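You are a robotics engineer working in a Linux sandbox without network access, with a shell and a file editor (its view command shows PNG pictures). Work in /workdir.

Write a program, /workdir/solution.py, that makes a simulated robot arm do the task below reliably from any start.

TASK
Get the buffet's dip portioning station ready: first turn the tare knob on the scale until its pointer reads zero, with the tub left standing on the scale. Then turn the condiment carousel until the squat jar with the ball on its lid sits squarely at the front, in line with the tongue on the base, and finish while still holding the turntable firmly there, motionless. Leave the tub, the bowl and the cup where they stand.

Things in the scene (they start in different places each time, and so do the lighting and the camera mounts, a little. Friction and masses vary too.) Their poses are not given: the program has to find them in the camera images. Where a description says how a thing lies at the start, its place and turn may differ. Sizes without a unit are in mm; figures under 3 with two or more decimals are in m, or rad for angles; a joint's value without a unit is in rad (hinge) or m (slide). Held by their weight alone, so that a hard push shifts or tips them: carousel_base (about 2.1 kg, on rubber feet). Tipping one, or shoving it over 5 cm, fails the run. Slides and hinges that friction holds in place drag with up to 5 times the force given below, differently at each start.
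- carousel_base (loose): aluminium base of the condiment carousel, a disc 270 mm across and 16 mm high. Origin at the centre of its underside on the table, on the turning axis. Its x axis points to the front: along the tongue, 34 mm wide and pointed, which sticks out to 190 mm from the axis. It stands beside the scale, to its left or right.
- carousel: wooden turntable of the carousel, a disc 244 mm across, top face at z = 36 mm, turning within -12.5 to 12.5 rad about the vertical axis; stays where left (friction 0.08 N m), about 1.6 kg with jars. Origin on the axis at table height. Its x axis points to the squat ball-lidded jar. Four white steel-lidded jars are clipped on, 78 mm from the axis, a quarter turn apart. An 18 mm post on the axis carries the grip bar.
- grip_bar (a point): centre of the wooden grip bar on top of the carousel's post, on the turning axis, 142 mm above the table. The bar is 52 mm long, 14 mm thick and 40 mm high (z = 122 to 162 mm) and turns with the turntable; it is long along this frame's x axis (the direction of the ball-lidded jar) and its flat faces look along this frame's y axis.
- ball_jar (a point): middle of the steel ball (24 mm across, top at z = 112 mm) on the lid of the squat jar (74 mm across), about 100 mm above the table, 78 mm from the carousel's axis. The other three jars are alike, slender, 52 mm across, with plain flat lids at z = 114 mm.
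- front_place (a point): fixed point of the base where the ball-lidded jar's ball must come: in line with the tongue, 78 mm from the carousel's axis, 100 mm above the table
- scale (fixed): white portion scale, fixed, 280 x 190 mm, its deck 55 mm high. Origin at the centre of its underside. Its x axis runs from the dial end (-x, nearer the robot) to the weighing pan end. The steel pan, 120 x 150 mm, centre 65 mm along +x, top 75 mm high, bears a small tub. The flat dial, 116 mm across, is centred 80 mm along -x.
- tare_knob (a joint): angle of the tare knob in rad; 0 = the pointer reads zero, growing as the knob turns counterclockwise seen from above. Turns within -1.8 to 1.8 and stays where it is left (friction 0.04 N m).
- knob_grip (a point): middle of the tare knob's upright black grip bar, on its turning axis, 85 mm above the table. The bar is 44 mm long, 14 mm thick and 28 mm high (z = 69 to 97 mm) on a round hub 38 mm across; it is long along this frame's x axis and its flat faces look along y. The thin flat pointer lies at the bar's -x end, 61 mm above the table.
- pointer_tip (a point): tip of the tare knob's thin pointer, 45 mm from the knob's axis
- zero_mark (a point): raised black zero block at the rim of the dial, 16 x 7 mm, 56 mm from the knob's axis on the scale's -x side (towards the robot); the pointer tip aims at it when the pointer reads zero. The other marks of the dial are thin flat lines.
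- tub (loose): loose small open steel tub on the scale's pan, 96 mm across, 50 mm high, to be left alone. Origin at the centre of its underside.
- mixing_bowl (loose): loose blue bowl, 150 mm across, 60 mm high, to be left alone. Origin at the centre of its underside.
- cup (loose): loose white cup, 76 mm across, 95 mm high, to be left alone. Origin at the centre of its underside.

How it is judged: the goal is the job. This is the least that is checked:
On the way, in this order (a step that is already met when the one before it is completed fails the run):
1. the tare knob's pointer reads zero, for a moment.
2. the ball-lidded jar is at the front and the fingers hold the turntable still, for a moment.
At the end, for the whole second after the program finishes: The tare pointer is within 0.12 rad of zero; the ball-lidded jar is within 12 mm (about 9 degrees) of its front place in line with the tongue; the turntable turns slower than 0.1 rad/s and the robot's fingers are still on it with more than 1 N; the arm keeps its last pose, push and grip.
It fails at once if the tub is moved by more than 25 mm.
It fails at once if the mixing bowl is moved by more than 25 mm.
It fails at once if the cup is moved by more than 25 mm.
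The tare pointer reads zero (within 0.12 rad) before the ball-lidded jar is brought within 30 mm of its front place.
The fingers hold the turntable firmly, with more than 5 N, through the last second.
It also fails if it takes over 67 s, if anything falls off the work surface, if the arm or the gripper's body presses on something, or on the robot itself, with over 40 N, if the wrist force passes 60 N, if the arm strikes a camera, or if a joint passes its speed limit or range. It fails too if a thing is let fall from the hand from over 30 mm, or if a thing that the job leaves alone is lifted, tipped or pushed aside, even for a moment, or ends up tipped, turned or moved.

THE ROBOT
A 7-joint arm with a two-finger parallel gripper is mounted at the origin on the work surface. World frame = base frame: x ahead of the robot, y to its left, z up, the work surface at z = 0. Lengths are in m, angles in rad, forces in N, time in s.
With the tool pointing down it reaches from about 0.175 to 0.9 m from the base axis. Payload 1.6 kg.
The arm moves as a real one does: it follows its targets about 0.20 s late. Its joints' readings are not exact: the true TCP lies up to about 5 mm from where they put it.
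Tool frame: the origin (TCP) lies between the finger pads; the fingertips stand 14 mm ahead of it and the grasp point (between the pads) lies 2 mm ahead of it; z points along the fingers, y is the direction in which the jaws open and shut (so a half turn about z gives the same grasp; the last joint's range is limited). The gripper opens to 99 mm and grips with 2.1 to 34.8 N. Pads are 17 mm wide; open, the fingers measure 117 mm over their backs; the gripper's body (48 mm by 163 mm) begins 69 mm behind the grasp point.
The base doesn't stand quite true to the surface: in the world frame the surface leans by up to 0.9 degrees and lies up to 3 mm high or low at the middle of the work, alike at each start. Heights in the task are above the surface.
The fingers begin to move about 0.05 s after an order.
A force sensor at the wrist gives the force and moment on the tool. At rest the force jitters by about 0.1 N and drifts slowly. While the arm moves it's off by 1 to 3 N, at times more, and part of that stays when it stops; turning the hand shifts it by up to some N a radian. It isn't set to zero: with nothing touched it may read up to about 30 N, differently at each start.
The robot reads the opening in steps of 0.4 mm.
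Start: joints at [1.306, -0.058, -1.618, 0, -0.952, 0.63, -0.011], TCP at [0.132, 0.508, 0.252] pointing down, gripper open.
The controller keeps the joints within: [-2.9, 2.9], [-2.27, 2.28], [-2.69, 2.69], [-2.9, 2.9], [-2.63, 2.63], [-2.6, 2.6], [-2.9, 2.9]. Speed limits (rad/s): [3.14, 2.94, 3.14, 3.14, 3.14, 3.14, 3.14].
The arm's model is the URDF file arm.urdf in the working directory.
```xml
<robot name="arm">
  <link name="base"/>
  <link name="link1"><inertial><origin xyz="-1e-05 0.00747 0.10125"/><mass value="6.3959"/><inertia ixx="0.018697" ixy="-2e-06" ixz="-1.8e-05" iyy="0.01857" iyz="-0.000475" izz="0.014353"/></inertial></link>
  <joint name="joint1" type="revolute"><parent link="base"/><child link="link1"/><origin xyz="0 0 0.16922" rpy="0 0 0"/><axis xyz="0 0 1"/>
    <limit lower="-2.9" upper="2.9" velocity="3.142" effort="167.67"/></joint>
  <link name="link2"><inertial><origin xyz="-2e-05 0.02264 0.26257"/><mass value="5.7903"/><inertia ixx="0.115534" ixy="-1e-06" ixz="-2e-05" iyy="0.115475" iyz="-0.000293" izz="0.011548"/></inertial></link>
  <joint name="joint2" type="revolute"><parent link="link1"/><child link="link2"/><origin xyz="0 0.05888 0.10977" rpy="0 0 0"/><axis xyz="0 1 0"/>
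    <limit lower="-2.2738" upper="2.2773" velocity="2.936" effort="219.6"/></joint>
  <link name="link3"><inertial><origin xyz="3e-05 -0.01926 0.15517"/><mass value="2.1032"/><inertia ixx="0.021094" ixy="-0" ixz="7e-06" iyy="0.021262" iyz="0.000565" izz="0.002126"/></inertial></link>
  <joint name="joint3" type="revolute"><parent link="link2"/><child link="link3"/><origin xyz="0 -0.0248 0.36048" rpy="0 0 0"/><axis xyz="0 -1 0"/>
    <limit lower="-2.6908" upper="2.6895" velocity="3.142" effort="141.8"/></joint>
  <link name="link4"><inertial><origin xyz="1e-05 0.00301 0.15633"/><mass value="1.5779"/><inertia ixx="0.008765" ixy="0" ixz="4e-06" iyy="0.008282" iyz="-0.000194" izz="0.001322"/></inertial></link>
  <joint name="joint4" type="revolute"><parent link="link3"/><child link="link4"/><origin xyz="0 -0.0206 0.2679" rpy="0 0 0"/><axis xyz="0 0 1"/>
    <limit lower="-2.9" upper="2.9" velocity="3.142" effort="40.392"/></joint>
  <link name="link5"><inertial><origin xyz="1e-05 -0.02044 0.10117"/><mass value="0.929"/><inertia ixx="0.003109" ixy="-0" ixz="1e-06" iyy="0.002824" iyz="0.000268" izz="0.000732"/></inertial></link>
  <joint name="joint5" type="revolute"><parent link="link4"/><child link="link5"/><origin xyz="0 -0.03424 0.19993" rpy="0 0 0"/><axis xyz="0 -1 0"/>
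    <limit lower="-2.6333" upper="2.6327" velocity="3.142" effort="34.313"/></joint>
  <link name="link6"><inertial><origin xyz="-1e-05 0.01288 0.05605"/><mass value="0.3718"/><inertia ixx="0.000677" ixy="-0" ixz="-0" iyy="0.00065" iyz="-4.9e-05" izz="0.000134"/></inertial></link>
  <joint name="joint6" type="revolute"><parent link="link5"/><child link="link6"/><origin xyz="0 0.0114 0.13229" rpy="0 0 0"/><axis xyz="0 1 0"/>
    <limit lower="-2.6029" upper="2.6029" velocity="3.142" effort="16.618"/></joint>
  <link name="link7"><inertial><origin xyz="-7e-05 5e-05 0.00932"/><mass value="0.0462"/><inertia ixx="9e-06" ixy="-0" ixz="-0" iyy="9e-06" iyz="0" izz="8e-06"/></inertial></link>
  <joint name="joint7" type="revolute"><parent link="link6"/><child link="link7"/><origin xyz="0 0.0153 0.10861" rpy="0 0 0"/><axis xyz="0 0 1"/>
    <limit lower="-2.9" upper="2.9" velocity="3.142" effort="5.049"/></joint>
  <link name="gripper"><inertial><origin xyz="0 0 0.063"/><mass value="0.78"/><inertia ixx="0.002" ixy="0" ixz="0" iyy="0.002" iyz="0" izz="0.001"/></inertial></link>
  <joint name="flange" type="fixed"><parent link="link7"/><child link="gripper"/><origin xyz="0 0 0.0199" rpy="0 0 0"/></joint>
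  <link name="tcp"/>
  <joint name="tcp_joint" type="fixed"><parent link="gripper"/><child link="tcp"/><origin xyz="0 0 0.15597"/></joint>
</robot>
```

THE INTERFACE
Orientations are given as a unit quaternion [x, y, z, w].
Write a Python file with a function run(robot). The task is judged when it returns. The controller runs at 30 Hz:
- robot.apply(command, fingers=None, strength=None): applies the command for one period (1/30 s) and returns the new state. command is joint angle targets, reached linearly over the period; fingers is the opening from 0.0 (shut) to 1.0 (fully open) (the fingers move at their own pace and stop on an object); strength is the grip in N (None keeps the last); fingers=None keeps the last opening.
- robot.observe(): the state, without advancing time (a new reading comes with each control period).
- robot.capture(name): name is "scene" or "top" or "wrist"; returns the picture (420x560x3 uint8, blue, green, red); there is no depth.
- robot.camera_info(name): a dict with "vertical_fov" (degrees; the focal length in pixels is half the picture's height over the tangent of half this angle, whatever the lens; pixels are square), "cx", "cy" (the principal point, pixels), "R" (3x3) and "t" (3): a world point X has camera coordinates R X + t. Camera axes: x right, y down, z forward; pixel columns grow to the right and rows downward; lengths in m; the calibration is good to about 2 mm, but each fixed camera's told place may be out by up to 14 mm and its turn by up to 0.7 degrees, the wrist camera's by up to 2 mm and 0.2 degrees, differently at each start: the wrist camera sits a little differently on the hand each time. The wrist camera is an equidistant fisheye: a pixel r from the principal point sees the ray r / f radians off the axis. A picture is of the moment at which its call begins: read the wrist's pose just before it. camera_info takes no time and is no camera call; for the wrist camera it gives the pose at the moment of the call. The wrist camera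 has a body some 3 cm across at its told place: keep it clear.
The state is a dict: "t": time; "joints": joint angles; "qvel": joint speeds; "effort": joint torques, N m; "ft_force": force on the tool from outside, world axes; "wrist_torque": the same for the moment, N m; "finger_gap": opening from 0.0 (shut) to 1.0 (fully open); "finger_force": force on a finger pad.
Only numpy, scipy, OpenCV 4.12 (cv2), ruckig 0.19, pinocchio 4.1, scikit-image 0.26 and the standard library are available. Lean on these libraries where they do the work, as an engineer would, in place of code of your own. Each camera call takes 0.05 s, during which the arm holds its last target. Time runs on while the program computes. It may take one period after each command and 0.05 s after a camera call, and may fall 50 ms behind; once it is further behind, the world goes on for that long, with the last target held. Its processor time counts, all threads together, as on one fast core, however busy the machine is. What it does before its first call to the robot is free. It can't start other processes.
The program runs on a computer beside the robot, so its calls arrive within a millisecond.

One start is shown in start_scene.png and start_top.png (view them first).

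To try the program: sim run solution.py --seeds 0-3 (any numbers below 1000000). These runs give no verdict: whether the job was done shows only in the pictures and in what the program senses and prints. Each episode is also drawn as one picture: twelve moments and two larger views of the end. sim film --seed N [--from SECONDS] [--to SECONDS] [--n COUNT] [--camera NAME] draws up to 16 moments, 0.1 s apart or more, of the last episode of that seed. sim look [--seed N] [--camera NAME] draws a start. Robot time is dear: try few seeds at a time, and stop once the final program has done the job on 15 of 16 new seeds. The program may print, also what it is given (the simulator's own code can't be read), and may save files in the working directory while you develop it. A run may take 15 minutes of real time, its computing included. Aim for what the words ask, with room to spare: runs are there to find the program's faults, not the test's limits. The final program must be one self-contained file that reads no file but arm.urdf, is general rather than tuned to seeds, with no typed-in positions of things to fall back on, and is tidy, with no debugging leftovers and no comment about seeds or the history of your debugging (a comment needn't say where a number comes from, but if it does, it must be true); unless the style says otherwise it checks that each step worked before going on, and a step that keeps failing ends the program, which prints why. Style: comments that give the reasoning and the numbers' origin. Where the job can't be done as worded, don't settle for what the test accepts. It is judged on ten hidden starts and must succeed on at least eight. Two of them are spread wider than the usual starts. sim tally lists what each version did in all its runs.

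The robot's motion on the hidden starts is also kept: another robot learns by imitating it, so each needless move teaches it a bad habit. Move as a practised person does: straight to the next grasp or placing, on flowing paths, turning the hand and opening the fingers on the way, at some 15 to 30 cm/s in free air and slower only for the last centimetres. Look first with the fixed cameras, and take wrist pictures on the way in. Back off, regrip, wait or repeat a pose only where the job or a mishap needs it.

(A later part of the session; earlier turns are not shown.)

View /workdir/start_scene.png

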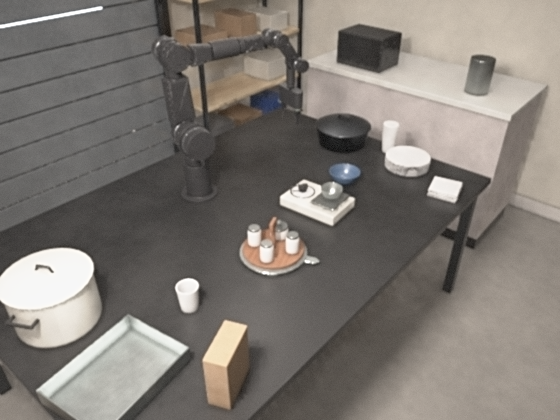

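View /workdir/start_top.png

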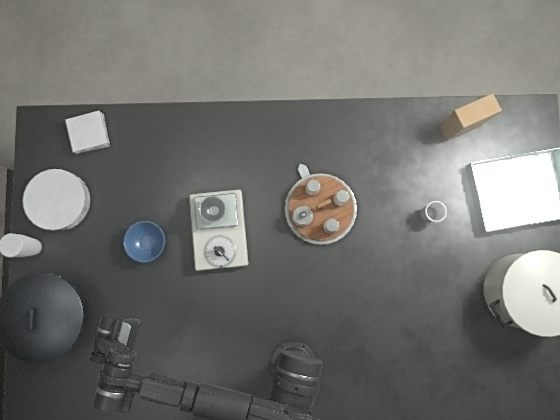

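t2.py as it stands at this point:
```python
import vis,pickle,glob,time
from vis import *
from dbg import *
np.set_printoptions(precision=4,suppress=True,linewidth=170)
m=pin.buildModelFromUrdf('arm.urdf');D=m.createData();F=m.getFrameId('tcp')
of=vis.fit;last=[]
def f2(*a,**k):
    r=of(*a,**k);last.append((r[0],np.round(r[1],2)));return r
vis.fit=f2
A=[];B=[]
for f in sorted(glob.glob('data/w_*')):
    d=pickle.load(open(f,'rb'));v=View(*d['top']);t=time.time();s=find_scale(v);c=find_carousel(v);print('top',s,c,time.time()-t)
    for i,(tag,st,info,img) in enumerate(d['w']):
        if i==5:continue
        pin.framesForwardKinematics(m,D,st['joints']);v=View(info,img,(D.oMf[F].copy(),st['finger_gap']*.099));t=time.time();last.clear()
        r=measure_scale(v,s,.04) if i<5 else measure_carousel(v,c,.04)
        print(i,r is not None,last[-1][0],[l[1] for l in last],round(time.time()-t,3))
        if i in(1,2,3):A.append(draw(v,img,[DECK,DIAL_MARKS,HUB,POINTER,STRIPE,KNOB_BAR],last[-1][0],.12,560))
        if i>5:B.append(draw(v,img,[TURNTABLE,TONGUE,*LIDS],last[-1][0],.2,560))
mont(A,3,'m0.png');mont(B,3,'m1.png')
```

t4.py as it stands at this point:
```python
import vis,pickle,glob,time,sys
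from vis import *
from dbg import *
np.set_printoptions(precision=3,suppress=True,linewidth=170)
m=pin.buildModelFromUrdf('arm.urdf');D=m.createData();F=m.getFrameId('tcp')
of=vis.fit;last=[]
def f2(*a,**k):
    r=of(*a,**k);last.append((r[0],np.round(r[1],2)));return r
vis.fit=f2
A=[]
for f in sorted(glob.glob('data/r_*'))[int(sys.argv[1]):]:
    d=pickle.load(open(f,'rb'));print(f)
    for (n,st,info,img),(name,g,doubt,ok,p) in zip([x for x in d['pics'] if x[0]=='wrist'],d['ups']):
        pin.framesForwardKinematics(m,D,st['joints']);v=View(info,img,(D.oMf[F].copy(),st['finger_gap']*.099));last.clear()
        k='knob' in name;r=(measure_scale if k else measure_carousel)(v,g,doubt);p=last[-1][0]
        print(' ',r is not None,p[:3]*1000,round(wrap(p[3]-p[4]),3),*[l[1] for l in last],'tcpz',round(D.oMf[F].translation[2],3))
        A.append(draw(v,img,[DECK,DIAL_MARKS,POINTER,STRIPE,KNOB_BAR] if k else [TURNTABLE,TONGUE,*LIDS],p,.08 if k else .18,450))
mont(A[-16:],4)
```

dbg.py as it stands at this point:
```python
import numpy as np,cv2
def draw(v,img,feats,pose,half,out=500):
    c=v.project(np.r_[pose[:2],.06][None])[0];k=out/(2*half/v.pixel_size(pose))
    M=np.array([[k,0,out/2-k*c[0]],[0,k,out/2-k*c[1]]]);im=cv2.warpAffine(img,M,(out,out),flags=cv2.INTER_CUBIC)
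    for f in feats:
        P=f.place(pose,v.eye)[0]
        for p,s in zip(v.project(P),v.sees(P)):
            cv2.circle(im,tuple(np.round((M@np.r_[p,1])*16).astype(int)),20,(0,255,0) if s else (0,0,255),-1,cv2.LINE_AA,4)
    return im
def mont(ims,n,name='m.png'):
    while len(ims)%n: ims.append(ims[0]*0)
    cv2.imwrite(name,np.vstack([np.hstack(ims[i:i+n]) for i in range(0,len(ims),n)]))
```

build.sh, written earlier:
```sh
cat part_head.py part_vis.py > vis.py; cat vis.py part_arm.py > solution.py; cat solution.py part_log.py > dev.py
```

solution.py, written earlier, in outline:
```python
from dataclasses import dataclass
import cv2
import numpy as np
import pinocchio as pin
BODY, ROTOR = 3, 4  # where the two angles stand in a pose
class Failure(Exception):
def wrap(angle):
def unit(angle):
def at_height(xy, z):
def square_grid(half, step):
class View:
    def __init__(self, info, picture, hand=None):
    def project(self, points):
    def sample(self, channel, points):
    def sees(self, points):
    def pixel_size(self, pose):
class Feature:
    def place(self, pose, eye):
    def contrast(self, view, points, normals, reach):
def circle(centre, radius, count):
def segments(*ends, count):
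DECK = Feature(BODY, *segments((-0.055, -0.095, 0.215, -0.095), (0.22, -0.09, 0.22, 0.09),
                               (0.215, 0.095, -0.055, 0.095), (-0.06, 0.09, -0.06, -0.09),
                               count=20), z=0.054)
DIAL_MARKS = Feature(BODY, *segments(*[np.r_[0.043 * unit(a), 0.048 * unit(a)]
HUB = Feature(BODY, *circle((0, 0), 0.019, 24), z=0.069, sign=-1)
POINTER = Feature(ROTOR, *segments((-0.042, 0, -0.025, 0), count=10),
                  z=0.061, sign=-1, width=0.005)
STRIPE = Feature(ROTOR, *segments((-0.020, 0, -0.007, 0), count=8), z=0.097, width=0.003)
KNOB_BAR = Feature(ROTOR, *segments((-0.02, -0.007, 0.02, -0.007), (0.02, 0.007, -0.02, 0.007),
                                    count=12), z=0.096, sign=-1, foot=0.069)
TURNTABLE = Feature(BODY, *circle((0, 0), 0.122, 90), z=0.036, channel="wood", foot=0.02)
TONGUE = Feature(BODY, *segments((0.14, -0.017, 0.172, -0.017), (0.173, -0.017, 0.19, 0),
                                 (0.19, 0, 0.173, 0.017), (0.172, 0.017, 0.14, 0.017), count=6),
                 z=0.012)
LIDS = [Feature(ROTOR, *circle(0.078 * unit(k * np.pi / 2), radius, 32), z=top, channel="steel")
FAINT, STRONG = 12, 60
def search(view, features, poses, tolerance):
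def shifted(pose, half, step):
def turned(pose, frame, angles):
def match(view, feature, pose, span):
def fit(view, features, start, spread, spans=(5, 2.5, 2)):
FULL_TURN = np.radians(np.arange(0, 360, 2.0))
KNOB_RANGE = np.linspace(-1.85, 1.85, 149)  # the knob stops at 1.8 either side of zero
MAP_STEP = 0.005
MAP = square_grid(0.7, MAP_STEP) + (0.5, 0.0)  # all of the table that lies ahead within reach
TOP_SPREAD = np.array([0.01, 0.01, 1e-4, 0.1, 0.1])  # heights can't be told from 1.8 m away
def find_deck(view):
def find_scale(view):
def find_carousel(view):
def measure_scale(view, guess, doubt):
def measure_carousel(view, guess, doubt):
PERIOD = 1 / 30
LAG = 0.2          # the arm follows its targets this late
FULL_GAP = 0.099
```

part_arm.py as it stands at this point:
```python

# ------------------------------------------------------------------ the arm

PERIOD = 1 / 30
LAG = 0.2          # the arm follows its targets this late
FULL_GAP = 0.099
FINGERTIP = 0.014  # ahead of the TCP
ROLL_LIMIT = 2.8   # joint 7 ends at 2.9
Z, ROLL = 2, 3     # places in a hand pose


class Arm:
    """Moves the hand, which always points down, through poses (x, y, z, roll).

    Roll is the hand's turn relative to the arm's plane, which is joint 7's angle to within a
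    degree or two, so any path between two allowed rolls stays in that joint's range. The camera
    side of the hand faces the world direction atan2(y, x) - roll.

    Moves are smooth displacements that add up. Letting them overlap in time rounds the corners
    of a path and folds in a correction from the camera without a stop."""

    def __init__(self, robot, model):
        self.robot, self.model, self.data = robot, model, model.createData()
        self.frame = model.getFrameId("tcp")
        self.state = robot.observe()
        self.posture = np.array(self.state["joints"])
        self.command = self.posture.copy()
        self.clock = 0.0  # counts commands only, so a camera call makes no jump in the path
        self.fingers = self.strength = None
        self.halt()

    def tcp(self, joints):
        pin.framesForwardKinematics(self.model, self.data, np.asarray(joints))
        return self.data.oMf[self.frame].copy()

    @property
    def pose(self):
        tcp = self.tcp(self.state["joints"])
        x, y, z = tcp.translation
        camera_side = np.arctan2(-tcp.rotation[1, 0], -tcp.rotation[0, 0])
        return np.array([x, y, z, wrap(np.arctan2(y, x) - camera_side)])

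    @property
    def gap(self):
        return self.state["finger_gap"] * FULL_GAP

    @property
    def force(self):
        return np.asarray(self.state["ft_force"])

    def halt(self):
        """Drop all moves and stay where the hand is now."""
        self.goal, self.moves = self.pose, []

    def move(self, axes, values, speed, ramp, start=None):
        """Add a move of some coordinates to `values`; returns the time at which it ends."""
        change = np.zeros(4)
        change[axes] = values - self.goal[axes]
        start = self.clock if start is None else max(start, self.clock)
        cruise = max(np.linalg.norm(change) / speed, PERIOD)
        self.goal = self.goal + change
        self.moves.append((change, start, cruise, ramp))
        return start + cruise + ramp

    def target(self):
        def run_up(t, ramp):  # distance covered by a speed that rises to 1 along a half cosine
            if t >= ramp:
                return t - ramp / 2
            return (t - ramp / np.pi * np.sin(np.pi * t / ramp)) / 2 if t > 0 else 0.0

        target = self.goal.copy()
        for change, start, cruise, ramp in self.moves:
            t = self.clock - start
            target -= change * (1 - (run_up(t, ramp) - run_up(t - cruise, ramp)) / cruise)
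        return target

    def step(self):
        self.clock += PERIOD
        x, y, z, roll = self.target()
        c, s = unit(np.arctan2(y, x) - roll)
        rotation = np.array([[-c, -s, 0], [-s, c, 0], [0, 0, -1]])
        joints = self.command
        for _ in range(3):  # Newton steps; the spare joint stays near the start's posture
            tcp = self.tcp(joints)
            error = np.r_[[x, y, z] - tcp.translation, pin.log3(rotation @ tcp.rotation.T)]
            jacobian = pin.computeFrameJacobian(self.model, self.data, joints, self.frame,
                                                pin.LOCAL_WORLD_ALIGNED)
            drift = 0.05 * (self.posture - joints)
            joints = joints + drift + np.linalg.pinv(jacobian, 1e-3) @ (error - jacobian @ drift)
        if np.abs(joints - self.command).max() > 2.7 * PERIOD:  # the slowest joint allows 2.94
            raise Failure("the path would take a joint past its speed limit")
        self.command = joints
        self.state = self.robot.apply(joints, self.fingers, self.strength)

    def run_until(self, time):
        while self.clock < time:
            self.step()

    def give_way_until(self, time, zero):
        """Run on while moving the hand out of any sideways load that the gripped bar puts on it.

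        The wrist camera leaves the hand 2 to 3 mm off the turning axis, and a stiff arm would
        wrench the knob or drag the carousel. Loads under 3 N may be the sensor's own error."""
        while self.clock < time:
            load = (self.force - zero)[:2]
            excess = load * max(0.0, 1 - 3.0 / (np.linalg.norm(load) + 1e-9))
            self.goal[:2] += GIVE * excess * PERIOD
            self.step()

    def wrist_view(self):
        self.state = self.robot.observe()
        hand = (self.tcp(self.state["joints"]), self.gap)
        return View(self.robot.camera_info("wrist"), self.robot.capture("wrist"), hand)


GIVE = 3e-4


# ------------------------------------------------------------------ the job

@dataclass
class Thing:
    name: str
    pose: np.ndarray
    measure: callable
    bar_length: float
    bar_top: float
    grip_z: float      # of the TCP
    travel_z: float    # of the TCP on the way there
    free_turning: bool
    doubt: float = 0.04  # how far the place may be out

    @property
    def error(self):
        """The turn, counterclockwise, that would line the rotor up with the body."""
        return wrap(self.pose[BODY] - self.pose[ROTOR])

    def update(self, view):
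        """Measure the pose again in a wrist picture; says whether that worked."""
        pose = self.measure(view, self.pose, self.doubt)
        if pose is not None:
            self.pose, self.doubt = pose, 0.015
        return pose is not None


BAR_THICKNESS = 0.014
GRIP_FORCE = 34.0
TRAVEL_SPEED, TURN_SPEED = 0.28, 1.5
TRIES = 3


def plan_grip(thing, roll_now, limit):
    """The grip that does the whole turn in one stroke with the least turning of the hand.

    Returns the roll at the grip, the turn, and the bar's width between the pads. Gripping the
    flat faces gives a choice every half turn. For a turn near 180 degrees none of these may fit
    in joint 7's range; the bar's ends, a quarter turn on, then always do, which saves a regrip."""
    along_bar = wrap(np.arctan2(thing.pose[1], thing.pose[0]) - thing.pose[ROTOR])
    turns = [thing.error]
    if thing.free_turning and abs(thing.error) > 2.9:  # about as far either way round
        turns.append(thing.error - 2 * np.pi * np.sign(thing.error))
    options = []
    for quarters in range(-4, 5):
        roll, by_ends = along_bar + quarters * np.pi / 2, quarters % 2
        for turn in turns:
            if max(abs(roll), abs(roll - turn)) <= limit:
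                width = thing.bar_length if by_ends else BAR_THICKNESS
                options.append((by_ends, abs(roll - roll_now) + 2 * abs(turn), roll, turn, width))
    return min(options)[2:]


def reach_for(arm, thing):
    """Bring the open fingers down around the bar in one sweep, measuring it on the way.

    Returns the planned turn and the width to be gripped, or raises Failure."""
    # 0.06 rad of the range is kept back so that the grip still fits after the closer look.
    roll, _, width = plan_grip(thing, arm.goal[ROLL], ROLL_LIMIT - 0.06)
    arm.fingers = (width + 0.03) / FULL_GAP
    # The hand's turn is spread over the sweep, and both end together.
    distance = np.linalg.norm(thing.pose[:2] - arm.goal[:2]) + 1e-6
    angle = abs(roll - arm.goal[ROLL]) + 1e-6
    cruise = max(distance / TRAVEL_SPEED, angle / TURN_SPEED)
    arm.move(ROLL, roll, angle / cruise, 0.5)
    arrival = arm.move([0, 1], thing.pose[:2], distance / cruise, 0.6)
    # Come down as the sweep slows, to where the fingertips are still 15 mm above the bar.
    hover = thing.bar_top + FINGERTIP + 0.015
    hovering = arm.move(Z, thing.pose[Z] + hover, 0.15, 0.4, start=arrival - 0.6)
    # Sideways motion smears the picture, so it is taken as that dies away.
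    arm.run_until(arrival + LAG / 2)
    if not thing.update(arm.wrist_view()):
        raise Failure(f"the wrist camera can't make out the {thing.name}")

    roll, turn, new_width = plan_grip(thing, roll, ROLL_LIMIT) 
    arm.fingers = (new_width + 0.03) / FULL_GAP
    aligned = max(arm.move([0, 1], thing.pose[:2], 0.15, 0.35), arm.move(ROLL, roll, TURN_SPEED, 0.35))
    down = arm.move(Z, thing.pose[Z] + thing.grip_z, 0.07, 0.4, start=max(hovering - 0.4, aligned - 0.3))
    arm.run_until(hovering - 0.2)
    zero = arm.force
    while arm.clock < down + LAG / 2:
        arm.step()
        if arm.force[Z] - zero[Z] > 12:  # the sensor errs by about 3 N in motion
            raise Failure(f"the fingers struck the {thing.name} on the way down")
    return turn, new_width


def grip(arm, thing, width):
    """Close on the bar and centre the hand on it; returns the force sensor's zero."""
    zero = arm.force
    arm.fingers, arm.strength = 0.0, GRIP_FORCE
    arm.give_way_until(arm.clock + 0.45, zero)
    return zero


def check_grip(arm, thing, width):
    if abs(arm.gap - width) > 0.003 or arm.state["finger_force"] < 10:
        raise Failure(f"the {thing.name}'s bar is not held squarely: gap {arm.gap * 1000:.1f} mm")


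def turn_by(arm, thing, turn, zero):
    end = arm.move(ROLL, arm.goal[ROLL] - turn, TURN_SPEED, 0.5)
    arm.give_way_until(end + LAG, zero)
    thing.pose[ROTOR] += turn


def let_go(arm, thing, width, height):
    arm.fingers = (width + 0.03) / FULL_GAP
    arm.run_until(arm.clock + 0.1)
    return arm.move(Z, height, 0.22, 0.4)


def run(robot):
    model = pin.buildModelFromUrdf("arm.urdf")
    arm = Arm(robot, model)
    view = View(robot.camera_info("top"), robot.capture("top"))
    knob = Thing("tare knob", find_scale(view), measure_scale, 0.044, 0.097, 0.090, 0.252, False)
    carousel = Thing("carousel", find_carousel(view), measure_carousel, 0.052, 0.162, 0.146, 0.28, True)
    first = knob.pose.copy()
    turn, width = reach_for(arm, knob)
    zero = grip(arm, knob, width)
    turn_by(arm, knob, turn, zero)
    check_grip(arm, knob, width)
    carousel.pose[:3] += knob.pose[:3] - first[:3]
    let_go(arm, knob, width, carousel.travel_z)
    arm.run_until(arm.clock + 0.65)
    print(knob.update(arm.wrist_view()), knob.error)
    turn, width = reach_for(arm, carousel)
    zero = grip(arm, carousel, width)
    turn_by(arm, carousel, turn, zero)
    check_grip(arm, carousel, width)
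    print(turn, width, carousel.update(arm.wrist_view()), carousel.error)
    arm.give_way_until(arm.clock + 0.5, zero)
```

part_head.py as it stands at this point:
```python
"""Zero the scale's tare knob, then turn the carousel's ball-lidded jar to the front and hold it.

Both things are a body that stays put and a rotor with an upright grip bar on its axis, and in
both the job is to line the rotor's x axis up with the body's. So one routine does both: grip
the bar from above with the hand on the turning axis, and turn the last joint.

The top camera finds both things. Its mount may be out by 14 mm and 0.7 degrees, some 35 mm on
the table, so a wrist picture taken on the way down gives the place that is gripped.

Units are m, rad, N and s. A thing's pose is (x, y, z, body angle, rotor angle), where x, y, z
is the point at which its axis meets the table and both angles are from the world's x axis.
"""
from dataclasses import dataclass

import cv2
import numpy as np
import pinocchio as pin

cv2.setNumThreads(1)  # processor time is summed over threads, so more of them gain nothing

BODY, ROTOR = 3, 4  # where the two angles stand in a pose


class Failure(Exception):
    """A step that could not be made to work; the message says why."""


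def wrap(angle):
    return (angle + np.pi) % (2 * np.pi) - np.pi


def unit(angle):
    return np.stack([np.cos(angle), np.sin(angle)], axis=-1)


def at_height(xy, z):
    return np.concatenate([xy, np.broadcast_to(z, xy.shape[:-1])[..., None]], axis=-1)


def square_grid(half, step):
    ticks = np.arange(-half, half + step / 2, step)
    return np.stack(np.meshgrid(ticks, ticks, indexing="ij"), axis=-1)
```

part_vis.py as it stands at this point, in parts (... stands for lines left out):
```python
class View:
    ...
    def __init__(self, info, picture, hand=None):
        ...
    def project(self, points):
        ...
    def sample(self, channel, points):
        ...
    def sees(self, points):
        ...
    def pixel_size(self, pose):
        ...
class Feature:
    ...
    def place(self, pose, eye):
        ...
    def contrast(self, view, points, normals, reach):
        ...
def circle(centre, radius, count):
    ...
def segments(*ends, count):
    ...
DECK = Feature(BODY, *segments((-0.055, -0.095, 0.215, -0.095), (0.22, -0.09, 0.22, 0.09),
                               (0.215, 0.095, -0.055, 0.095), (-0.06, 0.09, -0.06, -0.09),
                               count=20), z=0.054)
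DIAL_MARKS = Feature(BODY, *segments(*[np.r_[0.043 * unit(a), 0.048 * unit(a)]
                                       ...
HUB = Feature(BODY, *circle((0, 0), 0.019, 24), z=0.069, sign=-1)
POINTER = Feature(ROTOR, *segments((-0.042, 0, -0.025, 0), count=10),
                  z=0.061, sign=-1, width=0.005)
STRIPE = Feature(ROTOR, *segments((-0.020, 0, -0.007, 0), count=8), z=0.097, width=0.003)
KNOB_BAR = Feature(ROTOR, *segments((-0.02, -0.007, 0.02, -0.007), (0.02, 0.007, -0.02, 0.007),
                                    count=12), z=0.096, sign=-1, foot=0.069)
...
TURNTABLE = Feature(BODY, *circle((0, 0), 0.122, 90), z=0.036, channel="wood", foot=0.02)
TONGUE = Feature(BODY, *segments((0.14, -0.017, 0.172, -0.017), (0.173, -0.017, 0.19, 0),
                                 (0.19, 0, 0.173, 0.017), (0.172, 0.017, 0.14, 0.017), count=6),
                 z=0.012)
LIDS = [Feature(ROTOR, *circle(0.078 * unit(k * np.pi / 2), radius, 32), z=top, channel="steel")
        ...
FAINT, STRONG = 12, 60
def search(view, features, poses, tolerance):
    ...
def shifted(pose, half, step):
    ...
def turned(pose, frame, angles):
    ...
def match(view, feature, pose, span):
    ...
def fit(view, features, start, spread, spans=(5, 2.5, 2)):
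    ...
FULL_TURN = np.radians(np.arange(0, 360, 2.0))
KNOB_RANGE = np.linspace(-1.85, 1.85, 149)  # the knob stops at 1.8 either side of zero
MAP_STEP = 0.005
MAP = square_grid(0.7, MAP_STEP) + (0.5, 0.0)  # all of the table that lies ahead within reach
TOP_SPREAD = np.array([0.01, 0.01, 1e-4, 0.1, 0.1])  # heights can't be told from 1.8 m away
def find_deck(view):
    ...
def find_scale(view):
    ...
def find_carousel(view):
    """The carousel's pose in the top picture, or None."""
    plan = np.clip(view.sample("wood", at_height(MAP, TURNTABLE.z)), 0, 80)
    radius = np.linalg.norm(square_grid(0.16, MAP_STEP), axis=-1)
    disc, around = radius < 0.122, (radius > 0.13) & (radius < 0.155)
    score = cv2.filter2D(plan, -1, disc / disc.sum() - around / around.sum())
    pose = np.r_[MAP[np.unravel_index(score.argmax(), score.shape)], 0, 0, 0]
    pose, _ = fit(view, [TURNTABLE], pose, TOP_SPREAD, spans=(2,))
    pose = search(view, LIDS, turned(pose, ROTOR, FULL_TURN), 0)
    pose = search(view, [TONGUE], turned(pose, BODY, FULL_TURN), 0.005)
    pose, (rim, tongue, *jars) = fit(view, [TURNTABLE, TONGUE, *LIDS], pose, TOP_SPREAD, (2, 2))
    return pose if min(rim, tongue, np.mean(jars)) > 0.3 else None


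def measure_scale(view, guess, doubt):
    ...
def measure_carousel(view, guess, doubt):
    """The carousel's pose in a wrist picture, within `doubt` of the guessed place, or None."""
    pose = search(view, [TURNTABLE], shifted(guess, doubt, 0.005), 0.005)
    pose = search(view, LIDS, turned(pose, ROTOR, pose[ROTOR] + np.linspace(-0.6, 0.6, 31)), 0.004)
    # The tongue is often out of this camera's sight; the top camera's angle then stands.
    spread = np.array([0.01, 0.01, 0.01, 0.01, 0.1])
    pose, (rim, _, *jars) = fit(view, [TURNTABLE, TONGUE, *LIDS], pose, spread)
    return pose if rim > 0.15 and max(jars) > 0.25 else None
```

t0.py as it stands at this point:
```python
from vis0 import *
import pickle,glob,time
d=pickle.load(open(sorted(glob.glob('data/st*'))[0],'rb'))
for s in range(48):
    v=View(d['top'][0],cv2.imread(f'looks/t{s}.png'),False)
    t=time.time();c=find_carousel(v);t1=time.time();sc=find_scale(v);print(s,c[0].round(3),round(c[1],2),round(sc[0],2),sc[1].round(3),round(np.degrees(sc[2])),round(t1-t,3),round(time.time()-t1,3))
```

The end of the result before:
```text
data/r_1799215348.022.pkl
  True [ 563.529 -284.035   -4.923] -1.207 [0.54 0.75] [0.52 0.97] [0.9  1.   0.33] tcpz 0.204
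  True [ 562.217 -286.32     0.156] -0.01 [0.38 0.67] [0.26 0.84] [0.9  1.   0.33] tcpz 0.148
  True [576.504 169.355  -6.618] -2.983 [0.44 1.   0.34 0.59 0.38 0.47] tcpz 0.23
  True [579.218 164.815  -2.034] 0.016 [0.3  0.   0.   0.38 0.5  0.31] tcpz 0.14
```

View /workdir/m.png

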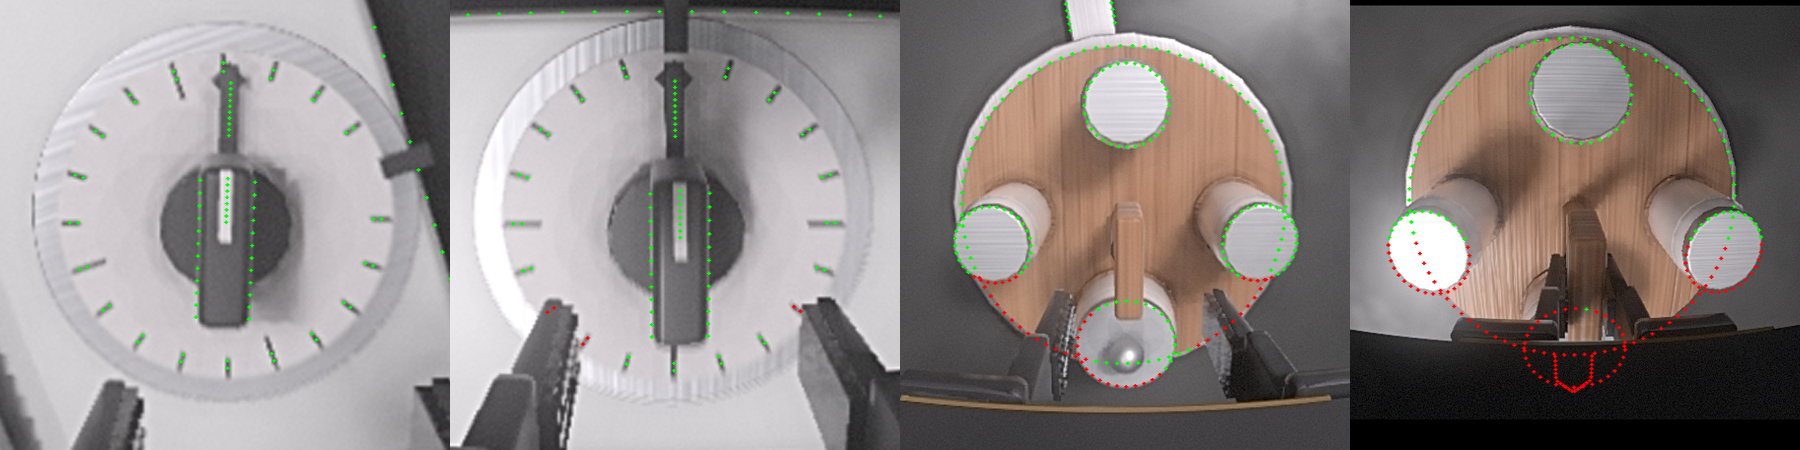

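```bash
cd /workdir; python3 - <<'E'
s=open('part_arm.py').read()
s=s[:s.index("GIVE = 3e-4")].rstrip()+"\n"
s=s.replace('''        self.halt()

    def tcp''','''        self.goal, self.moves = self.pose, []

    def tcp''')
s=s.replace('''        """Drop all moves and stay where the hand is now."""
        self.goal, self.moves = self.pose, []
''','''        """Drop all moves, and take back the part of a descent that the arm has yet to make."""
        self.goal, self.moves = self.target(), []
        self.goal[Z] = max(self.goal[Z], self.pose[Z])
''')
s=s.replace('''        if np.abs(joints - self.command).max() > 2.7 * PERIOD:  # the slowest joint allows 2.94
            raise Failure("the path would take a joint past its speed limit")
        self.command = joints
        self.state = self.robot.apply(joints, self.fingers, self.strength)
''','''        change = joints - self.command
        self.command = self.command + change / max(1, np.abs(change).max() / (JOINT_SPEED * PERIOD))
        self.state = self.robot.apply(self.command, min(self.opening / FULL_GAP, 1.0), GRIP_FORCE)
''')
s=s.replace("self.fingers = self.strength = None","self.opening = FULL_GAP")
a=s.index("    def give_way_until");b=s.index("    def wrist_view")
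s=s[:a]+'''    def give_way(self, zero):
        """One step that also moves the hand out of any load the gripped bar puts on it.

        The wrist camera leaves the hand 2 to 3 mm off the turning axis, which would strain the
        knob or drag at the loose carousel. Loads under 3 N may be the sensor's own error."""
        load = self.force - zero
        excess = load * max(0.0, 1 - 3.0 / (np.linalg.norm(load) + 1e-9))
        self.goal[:3] += GIVE * excess * PERIOD
        self.step()

'''+s[b:]
a=s.index("PERIOD = ");b=s.index("class Arm")
s=s[:a]+'''PERIOD = 1 / 30
LAG = 0.2          # the arm follows its targets this late
JOINT_SPEED = 2.5  # the slowest joint allows 2.94
ROLL_LIMIT = 2.8   # joint 7 ends at 2.9
FULL_GAP = 0.099
FINGERTIP = 0.014  # ahead of the TCP
# The turntable may drag with 0.4 N m. Pads 17 mm wide pass that on from about 24 N, so the grip
# is close to the gripper's limit of 34.8 N.
GRIP_FORCE = 34.0
# Speed of giving way, m/s per N. The arm was measured to be about 3 N/mm stiff sideways, so a
# load dies away in about 0.5 s, slowly enough for the lag not to make it swing.
GIVE = 7e-4
XY, Z, ROLL = [0, 1], 2, 3  # places in a hand pose


'''+s[b:]
s+='''

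# ------------------------------------------------------------------ the job

TRAVEL_SPEED = 0.28
TURN_SPEED = 1.5
BAR_THICKNESS = 0.014  # of both grip bars
PLAY = 0.03            # the fingers open this much wider than the bar
TOP_DOUBT = 0.04       # how far a place may be out when only the top camera has seen it
WRIST_DOUBT = 0.015    # ... and once the wrist camera has
TOLERANCE = 0.06       # half of what the knob is allowed; the carousel is allowed 0.15
TRIES = 3


@dataclass
class Grip:
    roll: float   # of the hand as it closes
    turn: float   # of the rotor, counterclockwise; the roll goes the other way
    width: float  # of the bar between the pads

    def effort(self, roll):
        """How much the hand turns in all, starting from `roll`."""
        return abs(self.roll - roll) + abs(self.turn)


@dataclass
class Thing:
    name: str
    pose: np.ndarray
    measure: Callable
    bar_length: float
    bar_top: float
    grip_z: float    # of the TCP above the table
    travel_z: float  # of the TCP on the way there
    doubt: float = TOP_DOUBT

    @property
    def error(self):
        """The shorter turn, counterclockwise, that would line the rotor up with the body."""
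        return wrap(self.pose[BODY] - self.pose[ROTOR])

    def update(self, view):
        """Measure the pose again in a wrist picture; says whether that worked."""
        pose = self.measure(view, self.pose, self.doubt)
        if pose is not None:
            self.pose, self.doubt = pose, WRIST_DOUBT
        return pose is not None

    def grips(self, limit):
        """All grips that do the whole turn in one stroke with the roll within `limit`."""
        along_bar = wrap(np.arctan2(self.pose[1], self.pose[0]) - self.pose[ROTOR])
        turns = [self.error]
        if abs(self.error) > 2.9:  # near a half turn either way round will do
            turns.append(self.error - 2 * np.pi * np.sign(self.error))
        grips = [Grip(along_bar + quarters * np.pi / 2, turn,
                      self.bar_length if quarters % 2 else BAR_THICKNESS)
                 for quarters in range(-4, 5) for turn in turns]
        return [g for g in grips if max(abs(g.roll), abs(g.roll - g.turn)) <= limit]

    def best_grips(self):
        """The grips on the bar's flat faces, which square the bar up between the pads.

        These come only every half turn, and for a turn of over 2.3 rad none may fit in joint 7's
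        range. A grip on the bar's ends then always does, which saves a regrip. A little of the
        range is kept back so that the grip still fits after the closer look."""
        grips = self.grips(ROLL_LIMIT - 0.06)
        return [grip for grip in grips if grip.width == BAR_THICKNESS] or grips


def choose_grip(thing, roll, following=None):
    """The grip that takes the least turning of the hand, counting the following thing's too."""
    def effort(grip):
        later = [g.effort(grip.roll - grip.turn) for g in following.best_grips()] if following else [0]
        return grip.effort(roll) + min(later)
    return min(thing.best_grips(), key=effort)


def reach_for(arm, thing, grip):
    """Bring the open fingers down around the bar in one sweep, measuring it on the way.

    Returns the grip as corrected by that measurement."""
    arm.opening = grip.width + PLAY
    # The hand's turn is spread over the sweep, so that both end together.
    distance = np.linalg.norm(thing.pose[XY] - arm.goal[XY]) + 1e-6
    angle = abs(grip.roll - arm.goal[ROLL]) + 1e-6
    cruise = max(distance / TRAVEL_SPEED, angle / TURN_SPEED)
    arm.move(ROLL, grip.roll, angle / cruise, ramp=0.5)
    arrival = arm.move(XY, thing.pose[XY], distance / cruise, ramp=0.6)
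    # Come down as the sweep slows, towards a height that is safe however far out the place is.
    above_bar = thing.pose[Z] + thing.bar_top + FINGERTIP + 0.015
    hovering = arm.move(Z, above_bar, 0.15, ramp=0.4, start=arrival - 0.6)

    # Sideways motion smears the picture, so it is taken as that dies away.
    arm.run_until(arrival + LAG / 2)
    if not thing.update(arm.wrist_view()):
        raise Failure("the wrist camera could not make it out")
    grip = min(thing.grips(ROLL_LIMIT),
               key=lambda g: abs(g.roll - grip.roll) + abs(g.turn - grip.turn))
    arm.opening = grip.width + PLAY
    aligned = max(arm.move(XY, thing.pose[XY], 0.15, ramp=0.35),
                  arm.move(ROLL, grip.roll, TURN_SPEED, ramp=0.35))

    # The slow last part takes over as the fast part ramps down. It needs 0.4 s for the 15 mm to
    # the bar's top, so it may begin shortly before the correction ends.
    down = arm.move(Z, thing.pose[Z] + thing.grip_z, 0.07, ramp=0.4,
                    start=max(hovering - 0.4, aligned - 0.35))
    zero = arm.force
    while arm.clock < down:
        arm.step()
        if arm.force[Z] - zero[Z] > 10:  # the sensor errs by about 3 N in motion
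            raise Failure("the fingers struck something on the way down")
    return grip


def check_hold(arm, grip):
    """A gap wider than the bar means that it lies askew; a narrower one, that it was missed."""
    force = arm.state["finger_force"]
    if abs(arm.gap - grip.width) > 0.003 or force < GRIP_FORCE / 2:
        raise Failure(f"the bar is not held squarely (gap {arm.gap * 1000:.1f} mm, {force:.1f} N)")


def close_on(arm, grip):
    """Close gently while the arm settles. Returns the force reading from before the touch."""
    readings = []
    deadline = arm.clock + 1.5
    while arm.state["finger_force"] < 0.8 * GRIP_FORCE and arm.clock < deadline:
        # At their own pace, some 200 mm/s, the fingers would knock a bar that is off centre.
        arm.opening = max(arm.opening - 0.09 * PERIOD, 0.0)
        if len(readings) < 7:  # 21 mm of the play: the pads are still clear of the bar
            readings.append(arm.force)
        arm.give_way(np.mean(readings, axis=0))
    arm.opening = 0.0
    check_hold(arm, grip)
    return np.mean(readings, axis=0)


def turn_by(arm, thing, grip, turn, zero):
    """Turn the gripped rotor and wait for the lagging arm to come to rest."""
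    roll = arm.goal[ROLL] - turn
    if abs(roll) > ROLL_LIMIT + 0.07:
        raise Failure("the last joint has no travel left for the turn")
    end = arm.move(ROLL, roll, TURN_SPEED, ramp=0.5)
    while arm.clock < end + LAG:
        arm.give_way(zero)
        if np.linalg.norm(arm.force - zero) > 30:  # half the wrist's limit
            raise Failure("the turn loads the wrist too much")
    thing.pose[ROTOR] += turn
    check_hold(arm, grip)


def let_go(arm, height):
    """Open the fingers and start upwards; returns the time at which the rise ends."""
    arm.opening = max(arm.opening, arm.gap + PLAY)
    return arm.move(Z, height, 0.22, ramp=0.4, start=arm.clock + 0.05)


def zero_knob(arm, knob, carousel):
    """Turn the knob to zero, and read the pointer while rising towards the carousel."""
    seen_at = knob.pose[:3].copy()
    grip = reach_for(arm, knob, choose_grip(knob, arm.goal[ROLL], carousel))
    # Most of the top camera's error is the same at both things.
    carousel.pose[:3] += knob.pose[:3] - seen_at
    turn_by(arm, knob, grip, grip.turn, close_on(arm, grip))
    risen = let_go(arm, carousel.travel_z)
    arm.run_until(arm.clock + 0.75)  # by now the dial shows beyond the fingers
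    if not knob.update(arm.wrist_view()):
        arm.run_until(risen + LAG)
        if not knob.update(arm.wrist_view()):
            raise Failure("the pointer could not be read after the turn")
    if abs(knob.error) > TOLERANCE:
        raise Failure(f"the pointer reads {-knob.error:.2f} rad after the turn")


def bring_jar_to_front(arm, carousel):
    """Turn the carousel, check it without letting go, and stay holding it."""
    grip = reach_for(arm, carousel, choose_grip(carousel, arm.goal[ROLL]))
    zero = close_on(arm, grip)
    turn = grip.turn
    for _ in range(TRIES):
        turn_by(arm, carousel, grip, turn, zero)
        if not carousel.update(arm.wrist_view()):
            raise Failure("the jars could not be made out after the turn")
        turn = carousel.error
        if abs(turn) <= TOLERANCE:
            arm.run_until(arm.clock + LAG)  # the tail of the arm's lag dies away
            check_hold(arm, grip)
            return
    raise Failure(f"the jar stays {turn:.2f} rad from the front")


def attempt(arm, thing, step):
    """Run a step; after a mishap, let go, rise clear and try it again."""
    for tries_left in reversed(range(TRIES)):
        try:
            return step()
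        except Failure as why:
            arm.halt()
            # Each new try looks from a little higher, in case the view was the trouble.
            thing.travel_z += 0.02
            thing.doubt = TOP_DOUBT
            arm.run_until(let_go(arm, thing.travel_z))
            if not tries_left:
                raise Failure(f"{thing.name}: {why}") from None
            print(f"{thing.name}: {why}; trying again")


def survey(robot):
    """Find both things with the top camera, whose view the arm leaves free at the start."""
    for _ in range(TRIES):
        view = View(robot.camera_info("top"), robot.capture("top"))
        scale, carousel = find_scale(view), find_carousel(view)
        if scale is not None and carousel is not None:
            # The fingertips end 9 mm above the knob's hub and 18 mm above the jars' lids. From
            # the travel heights the wrist camera has the whole dial or turntable in view.
            return (Thing("tare knob", scale, measure_scale,
                          bar_length=0.044, bar_top=0.097, grip_z=0.092, travel_z=0.25),
                    Thing("carousel", carousel, measure_carousel,
                          bar_length=0.052, bar_top=0.162, grip_z=0.146, travel_z=0.28))
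    raise Failure(f"the top camera can't find the {'scale' if scale is None else 'carousel'}")


def run(robot):
    arm = Arm(robot, pin.buildModelFromUrdf("arm.urdf"))
    try:
        knob, carousel = survey(robot)
        attempt(arm, knob, lambda: zero_knob(arm, knob, carousel))
        attempt(arm, carousel, lambda: bring_jar_to_front(arm, carousel))
    except Failure as why:
        print(f"Stopped: {why}")
        return
    print(f"Done: pointer at {-knob.error:+.3f} rad, jar {-carousel.error:+.3f} rad from the "
          f"front, held with {arm.state['finger_force']:.0f} N")
'''
open('part_arm.py','w').write(s)
s=open('part_head.py').read().replace("from dataclasses import dataclass\n","from dataclasses import dataclass\nfrom typing import Callable\n");open('part_head.py','w').write(s)
s=open('part_vis.py').read().replace("turned(pose, ROTOR, pose[ROTOR] + np.linspace(-0.6, 0.6, 31))","turned(pose, ROTOR, FULL_TURN)");open('part_vis.py','w').write(s)
E
sh build.sh; python3 t2.py | cut -c1-110 | grep -E '^(top|6|7|8)'; python3 t4.py -1
for s in $(seq 48 299); do p=$(sim look --seed $s --camera top | sed 's/picture: //'); mv $p looks/t$s.png; done
cat > t5.py <<'E'
import solution as S,pickle,glob
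from solution import *
from dbg import *
d=pickle.load(open(sorted(glob.glob('data/st*'))[0],'rb'))
of=S.fit;last=[]
def f2(*a,**k):
    r=of(*a,**k);last.append(r[1]);return r
S.fit=f2
R=[];ends=[];A=[];B=[]
for s in range(300):
    img=cv2.imread(f'looks/t{s}.png');v=View(d['top'][0],img)
    a=find_scale(v);la=last[-1];b=find_carousel(v);lb=last[-1]
    if a is None or b is None: print('FAIL',s,la,lb);continue
    c=Thing('c',b,None,.052,0,0,0)
    if c.best_grips()[0].width>.02:ends.append(s)
    R.append([s,la[0],la[1],lb[0],lb[1],np.mean(lb[2:]),lb[2],wrap(a[4]-a[3]),abs(wrap(b[4]-b[3])),wrap(a[3]-np.arctan2(a[1],a[0])),b[3] if b[3]<3 else b[3]-2*np.pi,np.hypot(*a[:2]),np.hypot(*b[:2]),np.hypot(*(a-b)[:2]),a[1],b[1]])
    if s>=48:B.append(draw(v,img,[TONGUE,LIDS[0]],b,.2,110))
R=np.array(R)
for i,n in enumerate('s deck hub rim tongue lids squat knob car relyaw front rk rc dist yk yc'.split()):print(n,R[:,i].min().round(2),int(R[R[:,i].argmin(),0]),R[:,i].max().round(2),int(R[R[:,i].argmax(),0]))
print(ends);mont(B,18)
E
python3 t5.py
```

View /workdir/m.png

```text
top [ 0.5563 -0.2776 -0.      0.0256  1.2506] [ 0.5744  0.1721 -0.      6.012   2.7088] 0.15528512001037598
6 True [ 0.5747  0.1656 -0.0045  6.0085  2.7045] [array([0.49, 1.  , 0.81, 0.62, 0.56, 0.62])] 0.03
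7 True [ 0.5771  0.1689 -0.0052  6.0093  2.7086] [array([0.49, 0.88, 0.25, 0.53, 0.34, 0.31])] 0.03
8 True [ 0.5798  0.1664 -0.0044  6.005   2.7111] [array([0.53, 0.17, 0.97, 0.5 , 0.28, 0.59])] 0.03
top [ 0.6392 -0.0844  0.      0.6834  1.2834] [ 0.5122  0.2589 -0.      0.0617  4.0365] 0.12676358222961426
6 True [ 0.5021  0.2573 -0.0055  0.0718  4.0445] [array([0.82, 1.  , 0.5 , 0.22, 0.41, 0.38])] 0.037
7 True [ 0.5008  0.2611 -0.0036  0.0667  4.0537] [array([0.38, 1.  , 0.5 , 0.59, 0.38, 0.  ])] 0.032
8 True [ 0.5039  0.2617 -0.0042  0.0617  4.0392] [array([0.47, 0.  , 0.81, 0.31, 0.56, 0.41])] 0.032
top [ 0.619   0.2648  0.     -0.5735  0.6515] [ 0.5983 -0.2255 -0.      5.7338  4.6512] 0.13574886322021484
6 True [ 0.5985 -0.2348 -0.0048  5.732   4.6558] [array([0.52, 1.  , 0.56, 0.62, 0.5 , 0.19])] 0.03
7 True [ 0.5995 -0.2337 -0.0031  5.7287  4.6493] [array([0.34, 1.  , 0.47, 0.28, 0.28, 0.38])] 0.031
8 True [ 0.6    -0.2355 -0.0033  5.7338  4.651 ] [array([0.41, 0.  , 0.81, 0.5 , 0.47, 0.53])] 0.032
data/r_1799215348.022.pkl
  True [ 563.529 -284.035   -4.923] -1.207 [0.54 0.75] [0.52 0.97] [0.9  1.   0.33] tcpz 0.204
  True [ 562.217 -286.32     0.156] -0.01 [0.38 0.67] [0.26 0.84] [0.9  1.   0.33] tcpz 0.148
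  True [576.498 169.366  -6.62 ] -2.983 [0.44 1.   0.31 0.59 0.41 0.47] tcpz 0.23
  True [579.126 164.773  -2.157] -1.558 [0.3  0.   0.06 0.53 0.34 0.  ] tcpz 0.14
FAIL 39 [np.float64(0.9625), np.float64(0.7916666666666666)] [np.float64(0.3), np.float64(0.875), np.float64(1.0), np.float64(1.0), np.float64(0.75), np.float64(0.84375)]
FAIL 288 [np.float64(1.0), np.float64(0.8333333333333334)] [np.float64(0.26666666666666666), np.float64(1.0), np.float64(0.59375), np.float64(0.84375), np.float64(0.625), np.float64(0.71875)]
s 0.0 0 299.0 299
deck 0.72 253 1.0 5
hub 0.58 113 0.96 28
rim 0.4 156 1.0 38
tongue 0.62 102 1.0 0
lids 0.48 131 1.0 47
squat 0.31 131 1.0 19
knob 0.38 73 1.35 4
car 0.71 60 3.14 123
relyaw -1.18 65 1.23 28
front -0.95 296 0.88 126
rk 0.46 156 0.68 298
rc 0.44 174 0.67 53
dist 0.3 113 0.5 76
yk -0.36 195 0.34 298
yc -0.36 58 0.32 96
[7, 17, 20, 40, 47, 70, 74, 77, 85, 90, 98, 106, 107, 110, 118, 119, 123, 128, 131, 137, 157, 172, 175, 181, 194, 207, 211, 215, 217, 228, 233, 249, 253, 256, 259, 286, 294, 297]
```

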